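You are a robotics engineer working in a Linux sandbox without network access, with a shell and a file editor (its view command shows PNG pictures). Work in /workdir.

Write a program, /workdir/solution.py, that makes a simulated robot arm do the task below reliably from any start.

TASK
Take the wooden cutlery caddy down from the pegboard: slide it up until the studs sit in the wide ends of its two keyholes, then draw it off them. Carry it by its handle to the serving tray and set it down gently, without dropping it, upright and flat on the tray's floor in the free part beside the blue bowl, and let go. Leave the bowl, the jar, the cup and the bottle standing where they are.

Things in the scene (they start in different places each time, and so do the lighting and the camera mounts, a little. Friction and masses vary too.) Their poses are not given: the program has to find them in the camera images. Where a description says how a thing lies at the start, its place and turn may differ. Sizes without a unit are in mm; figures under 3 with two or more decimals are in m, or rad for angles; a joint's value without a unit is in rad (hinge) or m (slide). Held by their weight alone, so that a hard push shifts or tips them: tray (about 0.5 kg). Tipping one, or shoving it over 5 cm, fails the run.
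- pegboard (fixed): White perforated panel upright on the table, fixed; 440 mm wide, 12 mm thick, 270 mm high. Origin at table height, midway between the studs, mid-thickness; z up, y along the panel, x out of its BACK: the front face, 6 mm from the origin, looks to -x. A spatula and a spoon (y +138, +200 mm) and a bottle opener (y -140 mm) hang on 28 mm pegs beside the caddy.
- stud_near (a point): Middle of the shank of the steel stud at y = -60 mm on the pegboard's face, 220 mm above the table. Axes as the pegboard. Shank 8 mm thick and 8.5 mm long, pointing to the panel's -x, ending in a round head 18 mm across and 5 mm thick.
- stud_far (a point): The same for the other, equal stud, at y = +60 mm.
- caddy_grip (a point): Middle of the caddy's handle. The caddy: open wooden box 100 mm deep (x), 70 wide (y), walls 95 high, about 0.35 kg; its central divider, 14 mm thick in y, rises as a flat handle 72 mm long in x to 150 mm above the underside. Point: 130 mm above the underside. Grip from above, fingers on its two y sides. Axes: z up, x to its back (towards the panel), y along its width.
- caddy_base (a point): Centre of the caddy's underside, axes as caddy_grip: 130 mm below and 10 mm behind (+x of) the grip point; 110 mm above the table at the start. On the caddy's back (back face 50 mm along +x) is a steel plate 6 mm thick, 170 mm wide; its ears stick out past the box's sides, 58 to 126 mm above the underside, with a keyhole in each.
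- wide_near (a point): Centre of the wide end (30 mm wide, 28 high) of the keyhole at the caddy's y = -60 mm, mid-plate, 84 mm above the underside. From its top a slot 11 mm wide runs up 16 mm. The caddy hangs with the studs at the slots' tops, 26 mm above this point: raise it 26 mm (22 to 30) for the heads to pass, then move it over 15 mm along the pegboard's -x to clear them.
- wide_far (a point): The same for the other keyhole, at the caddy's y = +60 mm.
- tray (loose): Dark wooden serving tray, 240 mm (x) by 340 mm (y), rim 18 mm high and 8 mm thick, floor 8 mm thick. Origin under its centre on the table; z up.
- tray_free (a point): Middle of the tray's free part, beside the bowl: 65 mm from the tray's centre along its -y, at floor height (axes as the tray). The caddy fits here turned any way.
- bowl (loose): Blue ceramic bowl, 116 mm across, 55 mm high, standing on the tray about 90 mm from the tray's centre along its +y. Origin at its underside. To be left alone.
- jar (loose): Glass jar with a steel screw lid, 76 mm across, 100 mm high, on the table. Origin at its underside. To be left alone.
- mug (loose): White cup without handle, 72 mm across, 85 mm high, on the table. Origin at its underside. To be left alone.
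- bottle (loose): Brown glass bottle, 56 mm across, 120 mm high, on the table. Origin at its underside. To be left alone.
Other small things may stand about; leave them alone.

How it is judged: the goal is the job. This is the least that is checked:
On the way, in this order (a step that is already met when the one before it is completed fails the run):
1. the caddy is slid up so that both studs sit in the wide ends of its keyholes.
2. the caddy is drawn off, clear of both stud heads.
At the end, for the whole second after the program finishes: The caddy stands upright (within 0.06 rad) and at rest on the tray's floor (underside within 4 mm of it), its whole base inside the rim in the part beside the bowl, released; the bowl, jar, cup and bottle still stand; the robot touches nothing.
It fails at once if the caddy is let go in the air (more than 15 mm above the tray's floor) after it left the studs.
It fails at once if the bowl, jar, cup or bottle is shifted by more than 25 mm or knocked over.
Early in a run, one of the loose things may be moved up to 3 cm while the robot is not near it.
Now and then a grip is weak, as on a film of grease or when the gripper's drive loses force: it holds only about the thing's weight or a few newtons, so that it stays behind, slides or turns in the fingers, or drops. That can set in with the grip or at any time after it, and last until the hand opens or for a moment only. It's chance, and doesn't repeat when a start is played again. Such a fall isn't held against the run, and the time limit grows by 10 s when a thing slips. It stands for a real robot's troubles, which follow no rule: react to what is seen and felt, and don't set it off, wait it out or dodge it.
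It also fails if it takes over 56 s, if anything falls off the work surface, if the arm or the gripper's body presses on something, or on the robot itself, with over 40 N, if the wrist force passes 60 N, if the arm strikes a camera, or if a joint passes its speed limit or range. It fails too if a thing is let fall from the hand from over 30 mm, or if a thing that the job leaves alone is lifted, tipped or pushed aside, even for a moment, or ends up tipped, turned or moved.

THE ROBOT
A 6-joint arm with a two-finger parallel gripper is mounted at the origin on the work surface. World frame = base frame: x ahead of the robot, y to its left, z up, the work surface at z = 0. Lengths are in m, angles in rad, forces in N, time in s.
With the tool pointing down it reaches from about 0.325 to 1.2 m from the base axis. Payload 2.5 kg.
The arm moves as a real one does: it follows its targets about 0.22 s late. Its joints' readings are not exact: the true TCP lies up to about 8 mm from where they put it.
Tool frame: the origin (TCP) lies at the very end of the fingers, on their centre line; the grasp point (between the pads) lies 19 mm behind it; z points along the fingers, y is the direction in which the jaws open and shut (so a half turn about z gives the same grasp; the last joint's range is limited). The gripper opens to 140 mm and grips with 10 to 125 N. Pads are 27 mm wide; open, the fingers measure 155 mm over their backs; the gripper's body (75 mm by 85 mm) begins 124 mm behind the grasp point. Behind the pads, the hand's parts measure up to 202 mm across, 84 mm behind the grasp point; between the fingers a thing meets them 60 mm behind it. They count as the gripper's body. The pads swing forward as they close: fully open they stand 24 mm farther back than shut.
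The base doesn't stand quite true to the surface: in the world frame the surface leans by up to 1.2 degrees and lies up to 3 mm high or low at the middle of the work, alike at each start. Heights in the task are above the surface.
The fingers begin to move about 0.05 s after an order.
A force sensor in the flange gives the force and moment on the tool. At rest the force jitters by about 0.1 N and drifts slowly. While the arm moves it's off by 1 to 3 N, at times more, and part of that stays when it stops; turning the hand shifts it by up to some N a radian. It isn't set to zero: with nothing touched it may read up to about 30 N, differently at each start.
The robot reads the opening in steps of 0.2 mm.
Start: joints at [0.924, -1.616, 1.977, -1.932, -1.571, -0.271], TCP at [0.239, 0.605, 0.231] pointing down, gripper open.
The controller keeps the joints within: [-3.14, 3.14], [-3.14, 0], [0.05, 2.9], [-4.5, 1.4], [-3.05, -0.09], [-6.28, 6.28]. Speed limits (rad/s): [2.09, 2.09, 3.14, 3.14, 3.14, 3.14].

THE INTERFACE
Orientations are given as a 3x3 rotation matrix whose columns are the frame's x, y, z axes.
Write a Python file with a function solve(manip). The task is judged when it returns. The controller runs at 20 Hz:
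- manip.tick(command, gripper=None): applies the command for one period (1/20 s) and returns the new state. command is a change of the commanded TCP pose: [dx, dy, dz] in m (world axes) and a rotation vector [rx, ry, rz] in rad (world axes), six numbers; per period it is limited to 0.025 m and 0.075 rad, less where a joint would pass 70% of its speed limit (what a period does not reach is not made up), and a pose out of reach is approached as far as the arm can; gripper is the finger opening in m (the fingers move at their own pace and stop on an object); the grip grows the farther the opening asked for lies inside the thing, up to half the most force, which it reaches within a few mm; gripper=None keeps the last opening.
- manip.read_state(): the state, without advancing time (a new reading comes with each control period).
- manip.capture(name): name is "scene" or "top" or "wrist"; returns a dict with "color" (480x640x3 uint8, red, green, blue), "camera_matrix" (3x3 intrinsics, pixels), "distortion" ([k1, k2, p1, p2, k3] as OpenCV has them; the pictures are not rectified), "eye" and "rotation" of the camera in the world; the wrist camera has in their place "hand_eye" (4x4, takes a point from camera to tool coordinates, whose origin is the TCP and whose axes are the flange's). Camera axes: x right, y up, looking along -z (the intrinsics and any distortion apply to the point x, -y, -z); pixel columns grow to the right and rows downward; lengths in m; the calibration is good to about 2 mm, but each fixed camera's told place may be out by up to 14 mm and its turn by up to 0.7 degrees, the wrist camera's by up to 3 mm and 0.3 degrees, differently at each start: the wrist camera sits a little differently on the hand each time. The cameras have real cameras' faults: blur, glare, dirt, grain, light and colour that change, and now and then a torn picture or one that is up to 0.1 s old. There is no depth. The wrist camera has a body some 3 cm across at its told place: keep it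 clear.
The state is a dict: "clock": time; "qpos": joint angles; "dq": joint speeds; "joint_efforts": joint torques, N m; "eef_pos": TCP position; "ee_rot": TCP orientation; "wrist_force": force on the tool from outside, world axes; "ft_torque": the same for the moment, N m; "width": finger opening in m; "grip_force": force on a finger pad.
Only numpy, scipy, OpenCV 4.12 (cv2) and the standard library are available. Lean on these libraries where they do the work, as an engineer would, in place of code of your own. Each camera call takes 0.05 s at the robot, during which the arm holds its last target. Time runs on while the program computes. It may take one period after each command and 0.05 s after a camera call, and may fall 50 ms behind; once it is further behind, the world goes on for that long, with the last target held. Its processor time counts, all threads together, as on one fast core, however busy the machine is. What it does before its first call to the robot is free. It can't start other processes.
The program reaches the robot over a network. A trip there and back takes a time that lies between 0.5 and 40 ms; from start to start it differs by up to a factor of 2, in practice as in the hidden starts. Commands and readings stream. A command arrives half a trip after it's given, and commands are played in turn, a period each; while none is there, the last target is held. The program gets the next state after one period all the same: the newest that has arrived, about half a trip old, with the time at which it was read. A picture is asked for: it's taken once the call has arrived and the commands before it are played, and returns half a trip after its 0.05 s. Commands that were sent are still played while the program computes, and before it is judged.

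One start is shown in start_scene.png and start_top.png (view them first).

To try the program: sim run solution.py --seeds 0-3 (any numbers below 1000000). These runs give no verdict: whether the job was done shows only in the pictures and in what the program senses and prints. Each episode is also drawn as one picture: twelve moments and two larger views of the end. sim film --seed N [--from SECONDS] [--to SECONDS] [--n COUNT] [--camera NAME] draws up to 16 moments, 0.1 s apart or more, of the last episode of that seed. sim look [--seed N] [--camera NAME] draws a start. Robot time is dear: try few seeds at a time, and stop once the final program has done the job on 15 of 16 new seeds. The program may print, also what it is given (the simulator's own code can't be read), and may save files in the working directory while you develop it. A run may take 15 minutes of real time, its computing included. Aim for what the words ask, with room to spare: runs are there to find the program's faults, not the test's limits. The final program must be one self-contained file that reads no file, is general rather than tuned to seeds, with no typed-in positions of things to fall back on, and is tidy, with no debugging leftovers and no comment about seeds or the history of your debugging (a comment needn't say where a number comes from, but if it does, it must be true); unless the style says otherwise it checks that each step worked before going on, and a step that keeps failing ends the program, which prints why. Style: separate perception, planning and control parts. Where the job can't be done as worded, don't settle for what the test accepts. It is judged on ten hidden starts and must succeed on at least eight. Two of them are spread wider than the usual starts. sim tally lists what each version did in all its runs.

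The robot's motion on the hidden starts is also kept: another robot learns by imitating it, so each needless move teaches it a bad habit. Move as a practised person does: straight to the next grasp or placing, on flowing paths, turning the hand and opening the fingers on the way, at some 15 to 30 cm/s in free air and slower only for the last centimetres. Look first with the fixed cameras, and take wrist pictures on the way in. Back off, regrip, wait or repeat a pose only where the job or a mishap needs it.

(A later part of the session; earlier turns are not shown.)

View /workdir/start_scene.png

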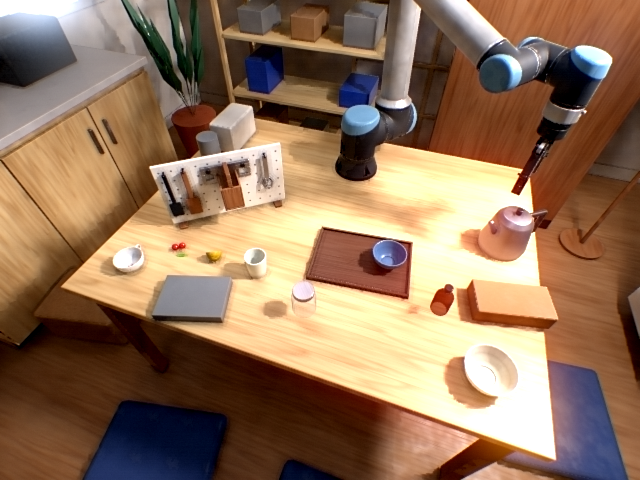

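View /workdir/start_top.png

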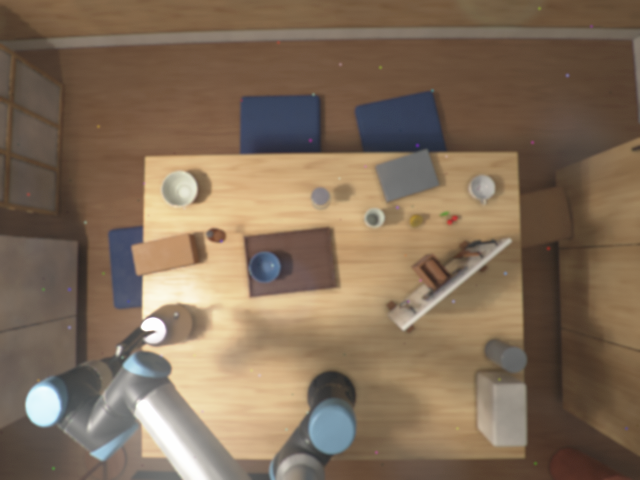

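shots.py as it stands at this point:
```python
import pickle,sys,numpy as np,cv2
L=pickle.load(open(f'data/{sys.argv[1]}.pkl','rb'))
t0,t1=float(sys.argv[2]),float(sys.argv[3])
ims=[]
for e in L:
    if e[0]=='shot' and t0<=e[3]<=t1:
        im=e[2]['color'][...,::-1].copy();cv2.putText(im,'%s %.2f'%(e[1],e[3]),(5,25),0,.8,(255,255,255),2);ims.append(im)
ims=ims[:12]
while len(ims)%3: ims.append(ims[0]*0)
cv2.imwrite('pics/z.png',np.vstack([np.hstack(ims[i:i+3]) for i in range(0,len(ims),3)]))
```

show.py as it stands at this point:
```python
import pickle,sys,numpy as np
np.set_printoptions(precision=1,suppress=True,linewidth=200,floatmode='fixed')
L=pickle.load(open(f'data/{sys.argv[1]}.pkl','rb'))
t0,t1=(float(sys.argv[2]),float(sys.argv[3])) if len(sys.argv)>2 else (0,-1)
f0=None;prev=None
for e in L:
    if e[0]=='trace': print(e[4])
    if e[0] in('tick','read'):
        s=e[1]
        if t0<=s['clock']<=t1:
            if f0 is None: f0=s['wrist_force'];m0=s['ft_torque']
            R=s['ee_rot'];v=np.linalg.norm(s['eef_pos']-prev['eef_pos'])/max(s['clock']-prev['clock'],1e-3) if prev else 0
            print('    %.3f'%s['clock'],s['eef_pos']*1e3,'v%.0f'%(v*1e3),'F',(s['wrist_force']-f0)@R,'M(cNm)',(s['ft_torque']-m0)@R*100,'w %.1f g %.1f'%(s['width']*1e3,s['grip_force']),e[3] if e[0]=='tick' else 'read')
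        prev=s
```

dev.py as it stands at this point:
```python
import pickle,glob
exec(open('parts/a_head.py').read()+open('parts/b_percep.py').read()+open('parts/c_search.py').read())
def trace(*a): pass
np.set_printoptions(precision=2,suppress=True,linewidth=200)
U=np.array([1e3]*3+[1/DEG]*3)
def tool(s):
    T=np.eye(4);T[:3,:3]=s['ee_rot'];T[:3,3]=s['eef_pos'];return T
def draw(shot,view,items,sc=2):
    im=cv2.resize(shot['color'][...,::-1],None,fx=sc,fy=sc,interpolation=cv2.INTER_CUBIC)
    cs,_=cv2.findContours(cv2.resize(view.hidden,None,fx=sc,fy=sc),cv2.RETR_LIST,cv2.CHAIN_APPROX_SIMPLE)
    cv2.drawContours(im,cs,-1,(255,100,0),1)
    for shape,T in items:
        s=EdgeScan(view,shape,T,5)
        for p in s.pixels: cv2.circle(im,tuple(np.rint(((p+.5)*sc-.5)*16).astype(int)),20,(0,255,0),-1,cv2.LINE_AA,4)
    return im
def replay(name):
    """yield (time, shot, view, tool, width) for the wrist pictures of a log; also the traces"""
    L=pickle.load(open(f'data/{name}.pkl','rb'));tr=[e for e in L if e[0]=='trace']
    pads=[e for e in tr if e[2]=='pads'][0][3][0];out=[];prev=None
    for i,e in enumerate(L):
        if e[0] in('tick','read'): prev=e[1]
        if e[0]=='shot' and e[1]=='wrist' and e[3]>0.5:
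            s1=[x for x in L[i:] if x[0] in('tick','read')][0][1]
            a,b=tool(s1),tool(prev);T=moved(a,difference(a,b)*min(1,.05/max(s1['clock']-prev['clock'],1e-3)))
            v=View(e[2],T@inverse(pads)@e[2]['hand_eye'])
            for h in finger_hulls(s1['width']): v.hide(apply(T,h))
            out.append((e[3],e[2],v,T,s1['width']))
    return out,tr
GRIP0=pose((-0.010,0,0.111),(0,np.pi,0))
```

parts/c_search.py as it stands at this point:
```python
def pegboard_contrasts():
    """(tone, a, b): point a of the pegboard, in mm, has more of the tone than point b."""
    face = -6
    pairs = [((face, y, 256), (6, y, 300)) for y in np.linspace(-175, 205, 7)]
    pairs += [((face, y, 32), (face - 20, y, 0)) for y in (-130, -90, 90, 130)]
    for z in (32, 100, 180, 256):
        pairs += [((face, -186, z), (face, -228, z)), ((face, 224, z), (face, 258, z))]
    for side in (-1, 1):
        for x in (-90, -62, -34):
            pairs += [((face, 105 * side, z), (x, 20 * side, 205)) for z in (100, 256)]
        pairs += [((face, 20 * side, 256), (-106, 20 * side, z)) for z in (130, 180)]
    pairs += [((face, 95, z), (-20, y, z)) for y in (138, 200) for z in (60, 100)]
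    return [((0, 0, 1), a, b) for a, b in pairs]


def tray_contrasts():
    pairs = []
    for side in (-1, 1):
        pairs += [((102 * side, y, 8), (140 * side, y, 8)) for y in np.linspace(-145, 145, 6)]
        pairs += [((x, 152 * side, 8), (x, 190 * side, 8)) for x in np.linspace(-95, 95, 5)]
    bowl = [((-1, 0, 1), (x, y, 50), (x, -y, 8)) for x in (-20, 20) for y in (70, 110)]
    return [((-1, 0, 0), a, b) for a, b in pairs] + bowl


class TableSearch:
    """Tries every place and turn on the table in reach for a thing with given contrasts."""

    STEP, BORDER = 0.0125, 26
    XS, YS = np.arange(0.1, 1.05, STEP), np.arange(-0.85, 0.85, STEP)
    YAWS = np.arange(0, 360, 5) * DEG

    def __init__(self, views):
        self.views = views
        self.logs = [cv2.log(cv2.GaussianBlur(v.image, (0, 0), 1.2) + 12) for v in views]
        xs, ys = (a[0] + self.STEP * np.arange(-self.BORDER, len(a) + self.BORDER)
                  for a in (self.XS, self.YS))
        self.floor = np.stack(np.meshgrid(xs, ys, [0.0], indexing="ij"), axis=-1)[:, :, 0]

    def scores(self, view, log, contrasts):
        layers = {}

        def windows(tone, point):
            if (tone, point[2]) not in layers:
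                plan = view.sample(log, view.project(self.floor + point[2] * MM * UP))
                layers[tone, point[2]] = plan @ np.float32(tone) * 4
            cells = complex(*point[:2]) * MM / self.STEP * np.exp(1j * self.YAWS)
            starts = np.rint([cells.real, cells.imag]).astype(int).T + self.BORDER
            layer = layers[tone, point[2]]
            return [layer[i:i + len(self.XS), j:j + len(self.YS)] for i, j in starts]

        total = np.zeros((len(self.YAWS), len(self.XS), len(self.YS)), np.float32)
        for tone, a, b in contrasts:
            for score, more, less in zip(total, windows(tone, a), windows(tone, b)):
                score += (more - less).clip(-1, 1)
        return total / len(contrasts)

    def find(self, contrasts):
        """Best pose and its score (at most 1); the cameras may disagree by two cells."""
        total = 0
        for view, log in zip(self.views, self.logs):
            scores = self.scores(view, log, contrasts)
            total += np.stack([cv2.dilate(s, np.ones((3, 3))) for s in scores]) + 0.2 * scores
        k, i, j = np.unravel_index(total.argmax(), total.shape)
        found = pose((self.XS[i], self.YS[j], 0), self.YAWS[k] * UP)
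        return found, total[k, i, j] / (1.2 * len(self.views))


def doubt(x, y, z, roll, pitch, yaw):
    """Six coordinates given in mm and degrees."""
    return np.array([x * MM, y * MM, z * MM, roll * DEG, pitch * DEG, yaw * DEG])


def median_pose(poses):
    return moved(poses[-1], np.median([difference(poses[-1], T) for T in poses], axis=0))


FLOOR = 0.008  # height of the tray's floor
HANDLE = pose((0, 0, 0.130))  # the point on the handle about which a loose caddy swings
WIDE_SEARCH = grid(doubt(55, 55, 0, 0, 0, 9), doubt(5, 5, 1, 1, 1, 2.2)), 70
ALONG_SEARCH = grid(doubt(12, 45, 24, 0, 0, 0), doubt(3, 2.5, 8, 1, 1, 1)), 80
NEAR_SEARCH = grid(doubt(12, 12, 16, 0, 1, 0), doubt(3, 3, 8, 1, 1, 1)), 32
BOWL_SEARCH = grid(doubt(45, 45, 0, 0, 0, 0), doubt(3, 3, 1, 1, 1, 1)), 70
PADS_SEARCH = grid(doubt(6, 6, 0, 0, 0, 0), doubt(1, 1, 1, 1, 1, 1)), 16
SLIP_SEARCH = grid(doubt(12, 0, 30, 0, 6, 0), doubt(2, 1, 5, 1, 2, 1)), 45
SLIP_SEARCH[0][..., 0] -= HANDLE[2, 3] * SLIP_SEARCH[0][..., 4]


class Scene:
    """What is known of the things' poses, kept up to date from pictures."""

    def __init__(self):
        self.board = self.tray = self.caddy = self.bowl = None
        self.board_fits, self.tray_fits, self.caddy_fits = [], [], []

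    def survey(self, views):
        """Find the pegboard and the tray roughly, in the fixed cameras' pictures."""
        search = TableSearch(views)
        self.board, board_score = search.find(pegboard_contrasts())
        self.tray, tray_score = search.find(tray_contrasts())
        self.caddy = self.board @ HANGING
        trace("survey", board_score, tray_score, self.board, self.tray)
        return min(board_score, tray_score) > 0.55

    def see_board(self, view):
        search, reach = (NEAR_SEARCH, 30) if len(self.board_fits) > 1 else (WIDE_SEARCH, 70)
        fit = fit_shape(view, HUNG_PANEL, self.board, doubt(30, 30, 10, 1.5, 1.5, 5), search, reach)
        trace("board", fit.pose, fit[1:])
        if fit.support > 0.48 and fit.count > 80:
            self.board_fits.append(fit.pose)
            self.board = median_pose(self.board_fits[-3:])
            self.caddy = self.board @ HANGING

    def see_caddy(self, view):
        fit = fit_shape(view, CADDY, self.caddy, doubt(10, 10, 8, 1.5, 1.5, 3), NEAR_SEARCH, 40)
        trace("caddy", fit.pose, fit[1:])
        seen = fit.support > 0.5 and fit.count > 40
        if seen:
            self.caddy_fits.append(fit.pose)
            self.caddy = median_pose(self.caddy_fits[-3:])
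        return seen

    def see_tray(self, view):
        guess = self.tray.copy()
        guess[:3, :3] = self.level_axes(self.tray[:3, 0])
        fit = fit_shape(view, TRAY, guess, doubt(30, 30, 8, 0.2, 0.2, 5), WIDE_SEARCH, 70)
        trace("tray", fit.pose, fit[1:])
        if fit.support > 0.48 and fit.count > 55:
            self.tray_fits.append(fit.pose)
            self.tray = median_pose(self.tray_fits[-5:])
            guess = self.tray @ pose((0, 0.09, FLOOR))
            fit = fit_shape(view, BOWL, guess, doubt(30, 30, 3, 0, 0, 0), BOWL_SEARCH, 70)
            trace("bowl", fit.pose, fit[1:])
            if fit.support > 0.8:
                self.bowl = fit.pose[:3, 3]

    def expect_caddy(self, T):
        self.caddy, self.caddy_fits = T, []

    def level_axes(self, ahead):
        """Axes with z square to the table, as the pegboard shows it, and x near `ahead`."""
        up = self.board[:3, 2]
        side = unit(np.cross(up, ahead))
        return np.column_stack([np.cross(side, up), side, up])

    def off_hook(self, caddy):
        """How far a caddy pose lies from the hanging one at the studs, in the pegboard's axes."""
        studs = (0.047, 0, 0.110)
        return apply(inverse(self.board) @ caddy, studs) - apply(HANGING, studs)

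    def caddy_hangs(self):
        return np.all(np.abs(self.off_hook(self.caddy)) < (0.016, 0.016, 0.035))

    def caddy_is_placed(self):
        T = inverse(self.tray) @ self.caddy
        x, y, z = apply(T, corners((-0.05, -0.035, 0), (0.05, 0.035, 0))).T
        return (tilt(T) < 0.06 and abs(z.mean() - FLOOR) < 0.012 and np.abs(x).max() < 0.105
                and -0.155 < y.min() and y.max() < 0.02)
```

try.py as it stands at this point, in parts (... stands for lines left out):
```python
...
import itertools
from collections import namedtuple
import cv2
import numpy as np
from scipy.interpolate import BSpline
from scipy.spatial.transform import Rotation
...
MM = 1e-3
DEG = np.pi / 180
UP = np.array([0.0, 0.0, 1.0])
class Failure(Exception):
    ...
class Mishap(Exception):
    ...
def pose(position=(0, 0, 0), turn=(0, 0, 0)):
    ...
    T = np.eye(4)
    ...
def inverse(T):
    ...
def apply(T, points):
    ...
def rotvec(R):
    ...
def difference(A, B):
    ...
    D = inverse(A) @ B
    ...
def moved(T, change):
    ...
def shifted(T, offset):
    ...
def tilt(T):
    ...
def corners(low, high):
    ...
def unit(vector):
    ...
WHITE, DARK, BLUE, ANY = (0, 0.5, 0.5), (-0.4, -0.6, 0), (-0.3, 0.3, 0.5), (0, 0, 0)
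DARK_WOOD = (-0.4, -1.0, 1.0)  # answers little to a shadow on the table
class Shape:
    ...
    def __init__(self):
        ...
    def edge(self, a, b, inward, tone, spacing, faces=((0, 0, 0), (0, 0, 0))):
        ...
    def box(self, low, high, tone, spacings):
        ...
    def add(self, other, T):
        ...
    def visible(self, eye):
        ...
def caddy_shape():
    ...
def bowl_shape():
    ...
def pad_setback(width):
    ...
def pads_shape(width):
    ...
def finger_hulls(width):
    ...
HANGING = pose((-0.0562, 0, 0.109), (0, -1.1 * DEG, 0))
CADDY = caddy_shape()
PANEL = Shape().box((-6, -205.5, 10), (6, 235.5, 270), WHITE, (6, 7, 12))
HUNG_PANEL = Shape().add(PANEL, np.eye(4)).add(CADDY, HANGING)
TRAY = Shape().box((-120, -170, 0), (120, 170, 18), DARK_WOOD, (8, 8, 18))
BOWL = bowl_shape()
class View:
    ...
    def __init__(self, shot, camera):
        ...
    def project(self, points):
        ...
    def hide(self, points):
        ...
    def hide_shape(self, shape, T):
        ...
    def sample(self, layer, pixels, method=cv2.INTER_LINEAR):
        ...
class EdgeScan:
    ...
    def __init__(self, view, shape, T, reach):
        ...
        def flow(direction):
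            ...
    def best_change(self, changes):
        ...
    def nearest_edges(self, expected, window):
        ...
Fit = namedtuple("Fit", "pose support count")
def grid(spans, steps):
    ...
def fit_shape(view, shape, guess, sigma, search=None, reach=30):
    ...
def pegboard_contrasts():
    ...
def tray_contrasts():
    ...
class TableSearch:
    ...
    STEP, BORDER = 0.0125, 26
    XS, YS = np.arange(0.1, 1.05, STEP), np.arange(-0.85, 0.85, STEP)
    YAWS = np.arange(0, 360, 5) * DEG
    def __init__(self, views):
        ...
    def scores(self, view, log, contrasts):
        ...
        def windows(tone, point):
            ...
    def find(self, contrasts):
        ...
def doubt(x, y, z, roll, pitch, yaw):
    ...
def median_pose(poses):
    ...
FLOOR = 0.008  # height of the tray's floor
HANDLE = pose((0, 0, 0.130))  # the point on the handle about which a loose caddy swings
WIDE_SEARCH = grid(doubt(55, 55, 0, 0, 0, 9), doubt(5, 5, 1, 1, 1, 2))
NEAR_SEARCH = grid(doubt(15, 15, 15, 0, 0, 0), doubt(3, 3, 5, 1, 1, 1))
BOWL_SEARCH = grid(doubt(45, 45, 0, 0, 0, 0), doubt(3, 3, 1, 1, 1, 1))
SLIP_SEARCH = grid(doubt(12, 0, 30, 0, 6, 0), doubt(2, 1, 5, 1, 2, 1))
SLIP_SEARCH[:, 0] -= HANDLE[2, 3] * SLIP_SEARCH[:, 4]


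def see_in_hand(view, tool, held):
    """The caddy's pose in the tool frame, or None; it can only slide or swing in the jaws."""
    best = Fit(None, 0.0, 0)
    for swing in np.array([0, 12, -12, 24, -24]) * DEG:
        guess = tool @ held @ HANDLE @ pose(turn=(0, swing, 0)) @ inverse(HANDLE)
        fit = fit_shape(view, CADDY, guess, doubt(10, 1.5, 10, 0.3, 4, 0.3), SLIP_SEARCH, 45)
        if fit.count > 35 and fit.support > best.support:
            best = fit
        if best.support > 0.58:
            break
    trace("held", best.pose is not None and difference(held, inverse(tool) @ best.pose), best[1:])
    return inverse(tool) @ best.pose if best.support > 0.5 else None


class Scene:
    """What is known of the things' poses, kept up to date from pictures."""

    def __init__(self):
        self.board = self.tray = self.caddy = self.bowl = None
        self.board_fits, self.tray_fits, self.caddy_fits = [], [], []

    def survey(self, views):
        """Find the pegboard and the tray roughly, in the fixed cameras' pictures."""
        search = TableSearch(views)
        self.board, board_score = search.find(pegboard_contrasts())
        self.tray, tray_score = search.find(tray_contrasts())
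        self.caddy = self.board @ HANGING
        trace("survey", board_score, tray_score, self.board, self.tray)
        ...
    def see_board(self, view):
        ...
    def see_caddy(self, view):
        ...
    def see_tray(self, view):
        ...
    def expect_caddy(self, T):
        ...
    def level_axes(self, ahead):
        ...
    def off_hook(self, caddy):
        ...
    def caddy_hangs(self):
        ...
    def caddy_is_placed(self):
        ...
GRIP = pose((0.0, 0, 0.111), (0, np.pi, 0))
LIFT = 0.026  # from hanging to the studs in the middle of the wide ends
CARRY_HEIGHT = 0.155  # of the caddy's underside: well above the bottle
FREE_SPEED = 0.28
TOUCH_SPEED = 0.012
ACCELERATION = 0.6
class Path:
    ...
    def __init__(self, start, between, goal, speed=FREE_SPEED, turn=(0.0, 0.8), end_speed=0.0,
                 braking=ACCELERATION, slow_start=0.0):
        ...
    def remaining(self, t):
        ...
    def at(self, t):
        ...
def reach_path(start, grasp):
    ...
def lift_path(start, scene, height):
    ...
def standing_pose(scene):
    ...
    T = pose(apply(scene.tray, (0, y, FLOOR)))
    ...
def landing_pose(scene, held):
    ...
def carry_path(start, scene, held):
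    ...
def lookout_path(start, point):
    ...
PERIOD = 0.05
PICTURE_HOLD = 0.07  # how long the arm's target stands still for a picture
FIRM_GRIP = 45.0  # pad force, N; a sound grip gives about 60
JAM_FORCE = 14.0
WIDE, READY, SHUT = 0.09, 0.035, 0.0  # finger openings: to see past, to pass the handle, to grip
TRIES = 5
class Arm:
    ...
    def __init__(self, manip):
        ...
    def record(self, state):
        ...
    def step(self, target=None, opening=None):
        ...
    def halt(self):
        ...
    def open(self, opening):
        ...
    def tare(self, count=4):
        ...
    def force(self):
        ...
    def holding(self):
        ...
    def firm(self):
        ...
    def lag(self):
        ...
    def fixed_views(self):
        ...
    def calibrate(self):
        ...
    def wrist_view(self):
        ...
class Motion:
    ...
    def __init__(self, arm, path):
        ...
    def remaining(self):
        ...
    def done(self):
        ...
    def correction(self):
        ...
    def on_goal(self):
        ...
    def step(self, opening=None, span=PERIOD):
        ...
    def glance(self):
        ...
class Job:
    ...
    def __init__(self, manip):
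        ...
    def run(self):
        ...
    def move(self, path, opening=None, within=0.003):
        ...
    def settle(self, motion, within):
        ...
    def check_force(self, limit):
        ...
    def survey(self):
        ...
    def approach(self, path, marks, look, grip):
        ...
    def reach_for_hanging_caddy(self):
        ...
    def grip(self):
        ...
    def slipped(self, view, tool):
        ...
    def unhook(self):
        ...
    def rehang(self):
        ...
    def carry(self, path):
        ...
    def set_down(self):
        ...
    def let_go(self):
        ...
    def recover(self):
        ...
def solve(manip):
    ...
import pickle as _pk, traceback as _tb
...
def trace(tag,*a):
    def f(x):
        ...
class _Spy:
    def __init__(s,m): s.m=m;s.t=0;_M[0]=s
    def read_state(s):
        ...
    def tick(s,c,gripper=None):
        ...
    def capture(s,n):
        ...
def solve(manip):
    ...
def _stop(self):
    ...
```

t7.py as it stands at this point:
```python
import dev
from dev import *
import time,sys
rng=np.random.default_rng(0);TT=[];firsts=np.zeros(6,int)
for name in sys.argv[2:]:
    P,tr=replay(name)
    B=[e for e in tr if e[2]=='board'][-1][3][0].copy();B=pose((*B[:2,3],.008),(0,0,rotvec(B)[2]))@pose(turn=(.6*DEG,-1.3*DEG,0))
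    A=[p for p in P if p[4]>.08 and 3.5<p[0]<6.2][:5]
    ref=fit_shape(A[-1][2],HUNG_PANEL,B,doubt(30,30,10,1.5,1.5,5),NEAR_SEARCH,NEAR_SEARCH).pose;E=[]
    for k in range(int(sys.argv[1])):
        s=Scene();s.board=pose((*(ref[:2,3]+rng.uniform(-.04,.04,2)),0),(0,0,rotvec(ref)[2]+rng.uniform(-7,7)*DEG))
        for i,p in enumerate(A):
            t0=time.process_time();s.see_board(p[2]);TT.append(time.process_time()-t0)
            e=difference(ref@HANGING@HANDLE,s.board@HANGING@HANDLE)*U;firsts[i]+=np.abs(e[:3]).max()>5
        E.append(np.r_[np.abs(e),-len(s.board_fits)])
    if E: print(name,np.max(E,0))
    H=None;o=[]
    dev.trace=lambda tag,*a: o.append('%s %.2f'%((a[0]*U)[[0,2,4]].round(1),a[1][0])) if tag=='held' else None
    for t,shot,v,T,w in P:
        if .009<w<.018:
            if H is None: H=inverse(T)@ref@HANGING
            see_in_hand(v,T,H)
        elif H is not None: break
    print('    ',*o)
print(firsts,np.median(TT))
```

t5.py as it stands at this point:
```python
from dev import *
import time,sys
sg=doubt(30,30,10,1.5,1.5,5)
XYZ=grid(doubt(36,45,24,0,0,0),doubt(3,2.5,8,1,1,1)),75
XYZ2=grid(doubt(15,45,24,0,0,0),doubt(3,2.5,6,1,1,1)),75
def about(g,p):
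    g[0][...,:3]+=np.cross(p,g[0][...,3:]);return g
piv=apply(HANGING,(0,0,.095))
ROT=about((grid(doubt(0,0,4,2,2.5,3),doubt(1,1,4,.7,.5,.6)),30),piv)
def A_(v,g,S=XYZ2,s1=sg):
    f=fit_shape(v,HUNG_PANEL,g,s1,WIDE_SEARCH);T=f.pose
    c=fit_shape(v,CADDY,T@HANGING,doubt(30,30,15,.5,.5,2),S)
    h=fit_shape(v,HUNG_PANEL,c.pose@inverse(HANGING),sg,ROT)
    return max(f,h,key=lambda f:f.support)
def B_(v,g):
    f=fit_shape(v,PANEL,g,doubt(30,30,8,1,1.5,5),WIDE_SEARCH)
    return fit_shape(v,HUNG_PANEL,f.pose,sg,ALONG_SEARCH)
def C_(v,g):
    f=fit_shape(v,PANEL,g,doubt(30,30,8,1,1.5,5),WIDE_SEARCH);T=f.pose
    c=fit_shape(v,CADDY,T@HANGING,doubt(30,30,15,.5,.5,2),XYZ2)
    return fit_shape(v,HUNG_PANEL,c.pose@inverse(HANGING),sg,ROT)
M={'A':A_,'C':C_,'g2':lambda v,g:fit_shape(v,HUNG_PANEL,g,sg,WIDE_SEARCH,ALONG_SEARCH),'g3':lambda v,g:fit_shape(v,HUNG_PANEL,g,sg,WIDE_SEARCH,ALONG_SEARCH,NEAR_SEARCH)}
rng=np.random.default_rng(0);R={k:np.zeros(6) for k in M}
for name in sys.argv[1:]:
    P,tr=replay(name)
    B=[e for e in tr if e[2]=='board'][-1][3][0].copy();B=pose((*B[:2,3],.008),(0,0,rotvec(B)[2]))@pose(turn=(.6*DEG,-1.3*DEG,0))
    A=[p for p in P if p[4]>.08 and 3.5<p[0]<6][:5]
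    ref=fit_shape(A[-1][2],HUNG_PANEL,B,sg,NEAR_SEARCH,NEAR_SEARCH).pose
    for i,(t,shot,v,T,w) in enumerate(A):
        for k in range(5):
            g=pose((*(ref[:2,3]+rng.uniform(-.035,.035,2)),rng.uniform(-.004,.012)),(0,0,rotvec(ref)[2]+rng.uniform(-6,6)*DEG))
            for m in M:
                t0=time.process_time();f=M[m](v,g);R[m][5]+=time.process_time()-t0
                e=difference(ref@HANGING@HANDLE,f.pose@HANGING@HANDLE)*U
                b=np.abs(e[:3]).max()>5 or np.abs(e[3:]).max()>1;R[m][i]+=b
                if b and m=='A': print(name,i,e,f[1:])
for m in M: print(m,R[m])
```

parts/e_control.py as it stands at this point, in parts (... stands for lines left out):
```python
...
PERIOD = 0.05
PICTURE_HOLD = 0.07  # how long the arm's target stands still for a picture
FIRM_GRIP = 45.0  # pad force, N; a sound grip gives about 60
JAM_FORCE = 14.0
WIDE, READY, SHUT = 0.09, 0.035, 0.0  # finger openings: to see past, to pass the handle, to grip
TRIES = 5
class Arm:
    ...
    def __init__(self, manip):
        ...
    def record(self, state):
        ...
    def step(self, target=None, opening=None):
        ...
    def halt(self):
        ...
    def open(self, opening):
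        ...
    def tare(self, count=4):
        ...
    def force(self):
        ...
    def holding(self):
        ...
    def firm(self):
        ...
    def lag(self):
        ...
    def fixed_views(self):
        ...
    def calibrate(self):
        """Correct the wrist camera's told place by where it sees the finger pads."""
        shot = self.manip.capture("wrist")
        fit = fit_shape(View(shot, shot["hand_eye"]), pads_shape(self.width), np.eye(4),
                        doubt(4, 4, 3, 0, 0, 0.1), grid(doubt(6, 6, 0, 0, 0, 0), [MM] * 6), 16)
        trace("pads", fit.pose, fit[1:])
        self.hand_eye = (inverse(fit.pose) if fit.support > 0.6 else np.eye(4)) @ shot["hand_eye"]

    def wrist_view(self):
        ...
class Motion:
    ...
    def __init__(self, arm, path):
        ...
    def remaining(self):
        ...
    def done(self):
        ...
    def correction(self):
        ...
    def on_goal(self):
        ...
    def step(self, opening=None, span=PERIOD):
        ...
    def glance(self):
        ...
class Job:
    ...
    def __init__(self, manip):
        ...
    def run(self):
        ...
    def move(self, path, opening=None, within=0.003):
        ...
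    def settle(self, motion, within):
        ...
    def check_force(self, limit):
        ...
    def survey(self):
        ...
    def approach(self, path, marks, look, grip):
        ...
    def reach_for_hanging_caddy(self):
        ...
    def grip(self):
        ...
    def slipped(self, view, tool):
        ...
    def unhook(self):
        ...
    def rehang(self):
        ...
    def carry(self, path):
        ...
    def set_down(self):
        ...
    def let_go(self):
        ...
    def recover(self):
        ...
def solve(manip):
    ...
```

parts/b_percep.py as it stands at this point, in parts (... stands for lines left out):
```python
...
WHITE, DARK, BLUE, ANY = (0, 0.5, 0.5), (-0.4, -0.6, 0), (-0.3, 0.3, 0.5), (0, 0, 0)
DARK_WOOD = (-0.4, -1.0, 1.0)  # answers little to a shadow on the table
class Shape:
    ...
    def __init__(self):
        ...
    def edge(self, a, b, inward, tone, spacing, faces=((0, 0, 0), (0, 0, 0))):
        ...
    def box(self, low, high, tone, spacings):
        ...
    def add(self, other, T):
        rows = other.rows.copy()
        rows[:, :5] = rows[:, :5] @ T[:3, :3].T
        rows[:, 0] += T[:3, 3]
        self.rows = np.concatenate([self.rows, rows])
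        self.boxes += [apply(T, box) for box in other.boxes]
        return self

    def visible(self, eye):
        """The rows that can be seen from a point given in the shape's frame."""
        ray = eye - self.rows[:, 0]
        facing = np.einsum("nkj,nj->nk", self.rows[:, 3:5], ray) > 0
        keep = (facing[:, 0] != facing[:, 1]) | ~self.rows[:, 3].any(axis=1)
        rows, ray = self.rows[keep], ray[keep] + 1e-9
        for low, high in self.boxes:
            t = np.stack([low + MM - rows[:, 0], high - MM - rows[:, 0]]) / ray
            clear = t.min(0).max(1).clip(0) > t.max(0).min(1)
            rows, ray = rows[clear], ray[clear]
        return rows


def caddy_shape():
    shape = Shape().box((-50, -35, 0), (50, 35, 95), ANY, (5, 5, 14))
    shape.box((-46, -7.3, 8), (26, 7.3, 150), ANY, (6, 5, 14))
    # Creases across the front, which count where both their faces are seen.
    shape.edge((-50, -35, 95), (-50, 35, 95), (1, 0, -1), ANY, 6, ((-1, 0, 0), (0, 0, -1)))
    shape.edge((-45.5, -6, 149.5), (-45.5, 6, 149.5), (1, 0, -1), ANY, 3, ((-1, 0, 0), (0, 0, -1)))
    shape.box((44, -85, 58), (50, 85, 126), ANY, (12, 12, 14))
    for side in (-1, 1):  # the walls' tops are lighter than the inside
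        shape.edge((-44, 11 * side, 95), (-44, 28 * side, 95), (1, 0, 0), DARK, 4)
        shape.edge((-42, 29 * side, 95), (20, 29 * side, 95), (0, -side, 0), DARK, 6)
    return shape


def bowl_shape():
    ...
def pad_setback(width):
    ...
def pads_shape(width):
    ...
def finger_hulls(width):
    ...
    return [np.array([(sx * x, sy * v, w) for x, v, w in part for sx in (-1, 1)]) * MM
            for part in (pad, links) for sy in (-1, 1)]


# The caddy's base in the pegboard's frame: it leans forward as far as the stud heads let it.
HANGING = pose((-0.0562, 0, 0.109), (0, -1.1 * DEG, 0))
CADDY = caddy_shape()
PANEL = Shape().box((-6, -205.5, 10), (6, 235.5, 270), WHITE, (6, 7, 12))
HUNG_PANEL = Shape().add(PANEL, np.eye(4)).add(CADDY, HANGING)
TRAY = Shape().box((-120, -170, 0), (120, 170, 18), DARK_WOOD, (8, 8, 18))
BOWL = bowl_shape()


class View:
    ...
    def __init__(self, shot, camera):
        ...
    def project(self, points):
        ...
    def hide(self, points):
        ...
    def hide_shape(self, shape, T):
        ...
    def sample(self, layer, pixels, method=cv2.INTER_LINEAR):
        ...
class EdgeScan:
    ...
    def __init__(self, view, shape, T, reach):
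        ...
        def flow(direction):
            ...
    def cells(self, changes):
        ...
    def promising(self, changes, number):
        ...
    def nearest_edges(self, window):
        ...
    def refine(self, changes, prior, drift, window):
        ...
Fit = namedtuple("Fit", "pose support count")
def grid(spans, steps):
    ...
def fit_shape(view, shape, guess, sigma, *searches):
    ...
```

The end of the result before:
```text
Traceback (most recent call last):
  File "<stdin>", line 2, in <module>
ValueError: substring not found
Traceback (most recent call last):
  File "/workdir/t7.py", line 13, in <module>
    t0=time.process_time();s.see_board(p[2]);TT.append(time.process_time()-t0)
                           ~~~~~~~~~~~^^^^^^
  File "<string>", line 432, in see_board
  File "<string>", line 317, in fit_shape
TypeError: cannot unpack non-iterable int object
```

```bash
cd /workdir; python3 - <<'E'
s=open('parts/c_search.py').read()
b=s.index('class Scene')
s=s[:b]+'''def see_in_hand(view, tool, held):
    """The caddy's pose in the tool frame, or None; it can only slide or swing in the jaws."""
    sigma = doubt(10, 1.5, 10, 0.3, 4, 0.3)
    best = fit_shape(view, CADDY, tool @ held, sigma)
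    score = best.support + 0.06  # a slip has to show clearly
    for swing in np.array([0, 12, -12, 24, -24]) * DEG:
        guess = tool @ held @ HANDLE @ pose(turn=(0, swing, 0)) @ inverse(HANDLE)
        fit = fit_shape(view, CADDY, guess, sigma, SLIP_SEARCH)
        if fit.count > 35 and fit.support > score:
            best, score = fit, fit.support
        if best.support > 0.6:
            break
    trace("held", difference(held, inverse(tool) @ best.pose), best[1:])
    return inverse(tool) @ best.pose if best.support > 0.5 else None


def agreeing(fits, latest):
    """The latest pose, after those of the earlier ones that agree with it."""
    return [T for T in fits if np.all(np.abs(difference(T @ HANDLE, latest @ HANDLE))
                                      < doubt(6, 4, 12, 1.5, 1.5, 1.5))] + [latest]


'''+s[b:]
a=s.index('    def see_board');b=s.index('    def see_caddy')
s=s[:a]+'''    def see_board(self, view):
        """Follow the pegboard from its last pose, unless a fresh search explains more."""
        sigma = doubt(30, 30, 10, 1.5, 1.5, 5)
        level = pose((*self.board[:2, 3], 0), rotvec(self.board) * UP)
        fit = max(fit_shape(view, HUNG_PANEL, self.board, sigma, NEAR_SEARCH),
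                  fit_shape(view, HUNG_PANEL, level, sigma, WIDE_SEARCH, ALONG_SEARCH, NEAR_SEARCH),
                  key=lambda fit: fit.support)
        trace("board", fit.pose, fit[1:])
        if fit.support > 0.42 and fit.count > 80:
            self.board_fits = agreeing(self.board_fits, fit.pose)
            self.board = median_pose(self.board_fits[-3:])
            self.caddy = self.board @ HANGING

'''+s[b:]
s=s.replace("NEAR_SEARCH, 40)","NEAR_SEARCH)").replace("WIDE_SEARCH, 70)","WIDE_SEARCH)").replace("BOWL_SEARCH, 70)","BOWL_SEARCH)")
open('parts/c_search.py','w').write(s)
s=open('parts/e_control.py').read()
s=s.replace("grid(doubt(6, 6, 0, 0, 0, 0), [MM] * 6), 16)","PADS_SEARCH)")
open('parts/e_control.py','w').write(s)
E
export OMP_NUM_THREADS=1 OPENBLAS_NUM_THREADS=1; python3 t7.py 10 a_1 b_1 b_2 b_3 c_4 c_5 c_6 c_7 c_8 c_9
```

```text
a_1 [ 0.07  0.01  0.36  0.01  0.01  0.01 -5.  ]
     [-1.  -0.1  0.5] 0.64 [ 13.5 -18.6  -8.3] 0.77 [ 13.7 -26.3   0.3] 0.68
b_1 [ 0.05  0.06  0.35  0.01  0.01  0.02 -5.  ]
     [ 0.   0.2 -0.1] 0.66 [-0.1  0.  -0. ] 0.66 [-0.2  0.3 -0. ] 0.67 [-0.4  0.3  0.1] 0.64 [-1.1 -0.2  0.6] 0.69 [-1.2  1.   0.5] 0.76 [-1.1  1.8  0.4] 0.70 [-0.9  1.8  0.3] 0.67 [-0.9  1.9  0.3] 0.68 [-0.6  1.1  0.1] 0.66
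b_2 [ 0.04  0.04  0.08  0.01  0.    0.04 -4.  ]
     [-0.3  1.7  0.2] 0.57 [-0.4  1.4  0.2] 0.60 [ 0.1  1.3 -0.1] 0.57 [-0.5  1.6  0.2] 0.58 [-0.7  1.6  0.4] 0.62 [-0.6  1.5  0.4] 0.60 [-1.3  2.1  0.7] 0.75 [-1.4  2.5  0.7] 0.82 [-1.2  2.3  0.6] 0.87 [-1.1  2.5  0.6] 0.86 [-1.1  2.5  0.6] 0.85 [-1.3  2.5  0.7] 0.82
b_3 [ 0.01  0.14  0.53  0.07  0.01  0.01 -4.  ]
     [-0.1  1.1 -0.1] 0.60 [-0.4  1.1  0.1] 0.62 [14.5  5.9 -8.9] 0.77 [-0.1  1.3 -0.1] 0.62 [ 0.1  1.4 -0.3] 0.62 [-0.4  1.3  0.1] 0.60 [-1.6  1.4  0.8] 0.80 [-1.6  2.1  0.8] 0.81 [-1.5  2.2  0.7] 0.81 [-1.3  1.9  0.6] 0.82 [-1.3  1.7  0.6] 0.81 [-1.7  1.8  0.7] 0.82
c_4 [ 0.12  0.21  2.13  0.09  0.01  0.02 -5.  ]
     [10.6  4.1 -6.4] 0.64 [10.5  4.4 -6.3] 0.63
c_5 [ 0.09  0.12  0.68  0.11  0.01  0.03 -4.  ]
     [-0.6  1.5  0.4] 0.71 [-0.6  1.5  0.4] 0.71
c_6 [ 0.12  0.02  0.44  0.06  0.05  0.04 -5.  ]
     [-0.1  0.2  0.1] 0.62 [-0.1  0.1  0.1] 0.61 [-0.2  0.3  0.1] 0.61 [-0.2  0.   0.1] 0.61 [-0.2  0.2  0.1] 0.63 [-0.2  0.2  0.2] 0.66 [-0.3  0.6  0.2] 0.63
c_7 [ 0.16  0.1   0.52  0.09  0.02  0.   -5.  ]
    
c_8 [ 0.18  0.04  1.39  0.05  0.01  0.   -5.  ]
     [-0.1  0.7 -0.1] 0.60 [-0.2  0.4 -0.1] 0.62
c_9 [ 0.15  0.04  0.05  0.01  0.01  0.01 -5.  ]
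     [-1.1  2.4  0.5] 0.61 [-1.1  2.3  0.5] 0.61 [-1.2  2.1  0.6] 0.61 [-1.3  2.3  0.7] 0.61 [-12.4   7.1   6.6] 0.25
[4 0 0 0 0 0] 0.08941546049999793
```

```bash
cd /workdir; python3 - <<'E'
s=open('parts/b_percep.py').read()
s=s.replace("(26, 7.3, 150), ANY, (6, 5, 14))","(26, 7.3, 150), ANY, (6, 5, 5))")
s=s.replace('''    def visible(self''','''    def above(self, height):
        """The same shape with only the edge points above a height."""
        part = Shape().add(self, np.eye(4))
        part.rows = part.rows[part.rows[:, 0, 2] > height]
        return part

    def visible(self''')
s=s.replace("PANEL = Shape().box","CADDY_TOP = CADDY.above(0.094)\nPANEL = Shape().box")
open('parts/b_percep.py','w').write(s)
s=open('parts/c_search.py').read()
s=s.replace('''    best = fit_shape(view, CADDY, tool @ held, sigma)''','''    best = fit_shape(view, CADDY_TOP, tool @ held, sigma)''').replace("fit_shape(view, CADDY, guess, sigma, SLIP_SEARCH)","fit_shape(view, CADDY_TOP, guess, sigma, SLIP_SEARCH)")
open('parts/c_search.py','w').write(s)
E
export OMP_NUM_THREADS=1 OPENBLAS_NUM_THREADS=1; python3 t7.py 0 a_1 b_1 b_2 b_3 c_4 c_5 c_6 c_8 c_9 2>&1 | grep '\['; python3 shots.py c_6 8.9 20; cp pics/z.png pics/z2.png; python3 shots.py c_9 7.3 20; python3 show.py c_9 7.4 8.3 | grep '^ '
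```

View /workdir/pics/z.png

View /workdir/pics/z2.png

```text
     [-2.2 -0.1  1.1] 0.83 [ -1.4 -22.8   0.6] 0.84 [ 11.9 -26.7   1.3] 0.84
     [-1.5  0.   0.7] 0.81 [-0.8 -0.1  0.3] 0.82 [-2.2 -0.1  1.1] 0.82 [-2.6  0.   1.3] 0.80 [-2.6 -0.1  1.3] 0.80 [-3.2 -0.1  1.7] 0.74 [-2.9  0.9  1.4] 0.66 [-2.5  1.4  1.1] 0.65 [-3.2  1.4  1.5] 0.67 [-2.5  1.1  1.1] 0.72
     [-2.2  1.4  1.2] 0.71 [-1.7  1.1  0.9] 0.74 [-2.   1.   1.1] 0.73 [-1.8  1.3  0.9] 0.72 [-1.8  1.3  0.9] 0.73 [-1.8  1.3  1. ] 0.78 [-1.8  1.7  0.9] 0.76 [-1.9  1.6  1. ] 0.80 [-1.9  1.4  1.1] 0.85 [-2.   1.6  1.1] 0.84 [-2.2  1.6  1.2] 0.83 [-2.5  1.6  1.3] 0.83
     [ 1.1  1.6 -0.8] 0.78 [ 1.   1.5 -0.8] 0.78 [ 1.1  1.6 -0.8] 0.78 [ 1.1  1.7 -0.8] 0.79 [ 1.   1.6 -0.8] 0.79 [ 1.1  1.8 -0.9] 0.78 [-2.7  0.9  1.4] 0.83 [-2.6  1.2  1.3] 0.81 [-2.7  1.4  1.3] 0.80 [ 1.4  2.1 -1. ] 0.75 [-0.7  1.4  0.3] 0.79 [-0.9  1.4  0.3] 0.82
     [-1.6  1.1  0.8] 0.71 [-1.6  1.2  0.8] 0.70
     [-1.6  1.7  0.8] 0.78 [-1.6  1.5  0.8] 0.78
     [-2.4  0.1  1.3] 0.59 [-2.5  0.1  1.3] 0.58 [-2.3  0.3  1.2] 0.58 [-2.5  0.1  1.3] 0.57 [-2.7 -0.1  1.4] 0.57 [-2.2 -0.1  1.2] 0.61 [-2.6  0.1  1.4] 0.60
     [-0.7  0.7  0.2] 0.76 [-0.7  0.4  0.2] 0.79
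     [-2.5  2.1  1.2] 0.75 [-2.5  1.9  1.2] 0.76 [-2.5  1.9  1.2] 0.76 [-2.4  2.1  1.1] 0.78 [ 2.5  0.3 -1.2] 0.18
[0 0 0 0 0 0] nan
    7.408 [ 484.2 -252.7  257.2] v140 F [0.0 0.0 0.0] M(cNm) [0.0 0.0 0.0] w 12.3 g 60.7 0.0
    7.458 [ 488.3 -247.0  259.0] v145 F [-0.0  0.2 -0.2] M(cNm) [-3.7 -1.3 -0.2] w 12.3 g 60.7 0.0
    7.542 [ 494.7 -235.4  262.4] v164 F [-0.4  0.7  0.3] M(cNm) [-7.4 -0.2 -0.9] w 12.3 g 60.7 read
    7.592 [ 498.0 -227.3  264.3] v179 F [ 0.9 -0.6  0.0] M(cNm) [ 5.7 26.6 -0.6] w 12.3 g 60.7 0.014
    7.642 [ 500.6 -220.0  265.9] v158 F [-1.2  1.1 -0.2] M(cNm) [-19.1 -19.0  -0.3] w 13.7 g 9.7 0.014
    7.692 [ 502.7 -211.2  267.3] v182 F [-0.6  1.2 -1.9] M(cNm) [-17.5  -3.4   0.1] w 13.9 g 0.5 0.014
    7.742 [ 504.3 -201.2  268.4] v205 F [ 0.9  0.9 -2.9] M(cNm) [-6.8  7.7 -0.7] w 13.9 g 0.3 0.014
    7.792 [ 504.9 -190.6  269.0] v213 F [ 1.1  0.9 -2.7] M(cNm) [-1.4  9.0  1.3] w 13.9 g 0.0 0.014
    7.842 [ 504.7 -179.8  268.9] v215 F [ 1.7  0.9 -2.2] M(cNm) [-0.2  0.8  0.9] w 13.9 g 0.0 0.014
    7.917 [ 503.4 -162.9  268.1] v227 F [-0.2  0.6 -2.2] M(cNm) [ -3.1 -14.4   1.5] w 13.9 g 0.0 read
    7.967 [ 502.1 -151.2  267.4] v236 F [ 1.4  0.2 -2.5] M(cNm) [13.1  0.2  2.3] w 13.9 g 0.0 0.0
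    8.017 [ 500.9 -141.1  266.9] v202 F [ 0.4  0.9 -2.2] M(cNm) [ -1.1 -21.3   2.6] w 10.0 g 0.0 0.0
    8.067 [ 499.7 -130.9  266.3] v206 F [ 1.3  1.4 -3.4] M(cNm) [ -0.6 -21.8   2.9] w 0.8 g 0.0 0.0
    8.117 [ 498.3 -120.4  265.4] v213 F [ 1.1 -0.0 -3.2] M(cNm) [  2.6 -19.1   4.2] w 0.0 g 0.0 0.0
    8.167 [ 497.0 -110.7  264.5] v197 F [ 3.4 -1.6 -2.4] M(cNm) [31.0 18.3  5.6] w 0.0 g 0.0 0.0
    8.217 [ 496.2 -106.1  263.9] v95 F [ 3.9 -1.3 -1.7] M(cNm) [34.5 17.6  4.5] w 0.0 g 0.0 0.035
    8.267 [ 496.2 -106.8  264.0] v15 F [ 2.1  0.1 -2.3] M(cNm) [14.2 -6.2  5.8] w 4.1 g 0.0 0.035
```

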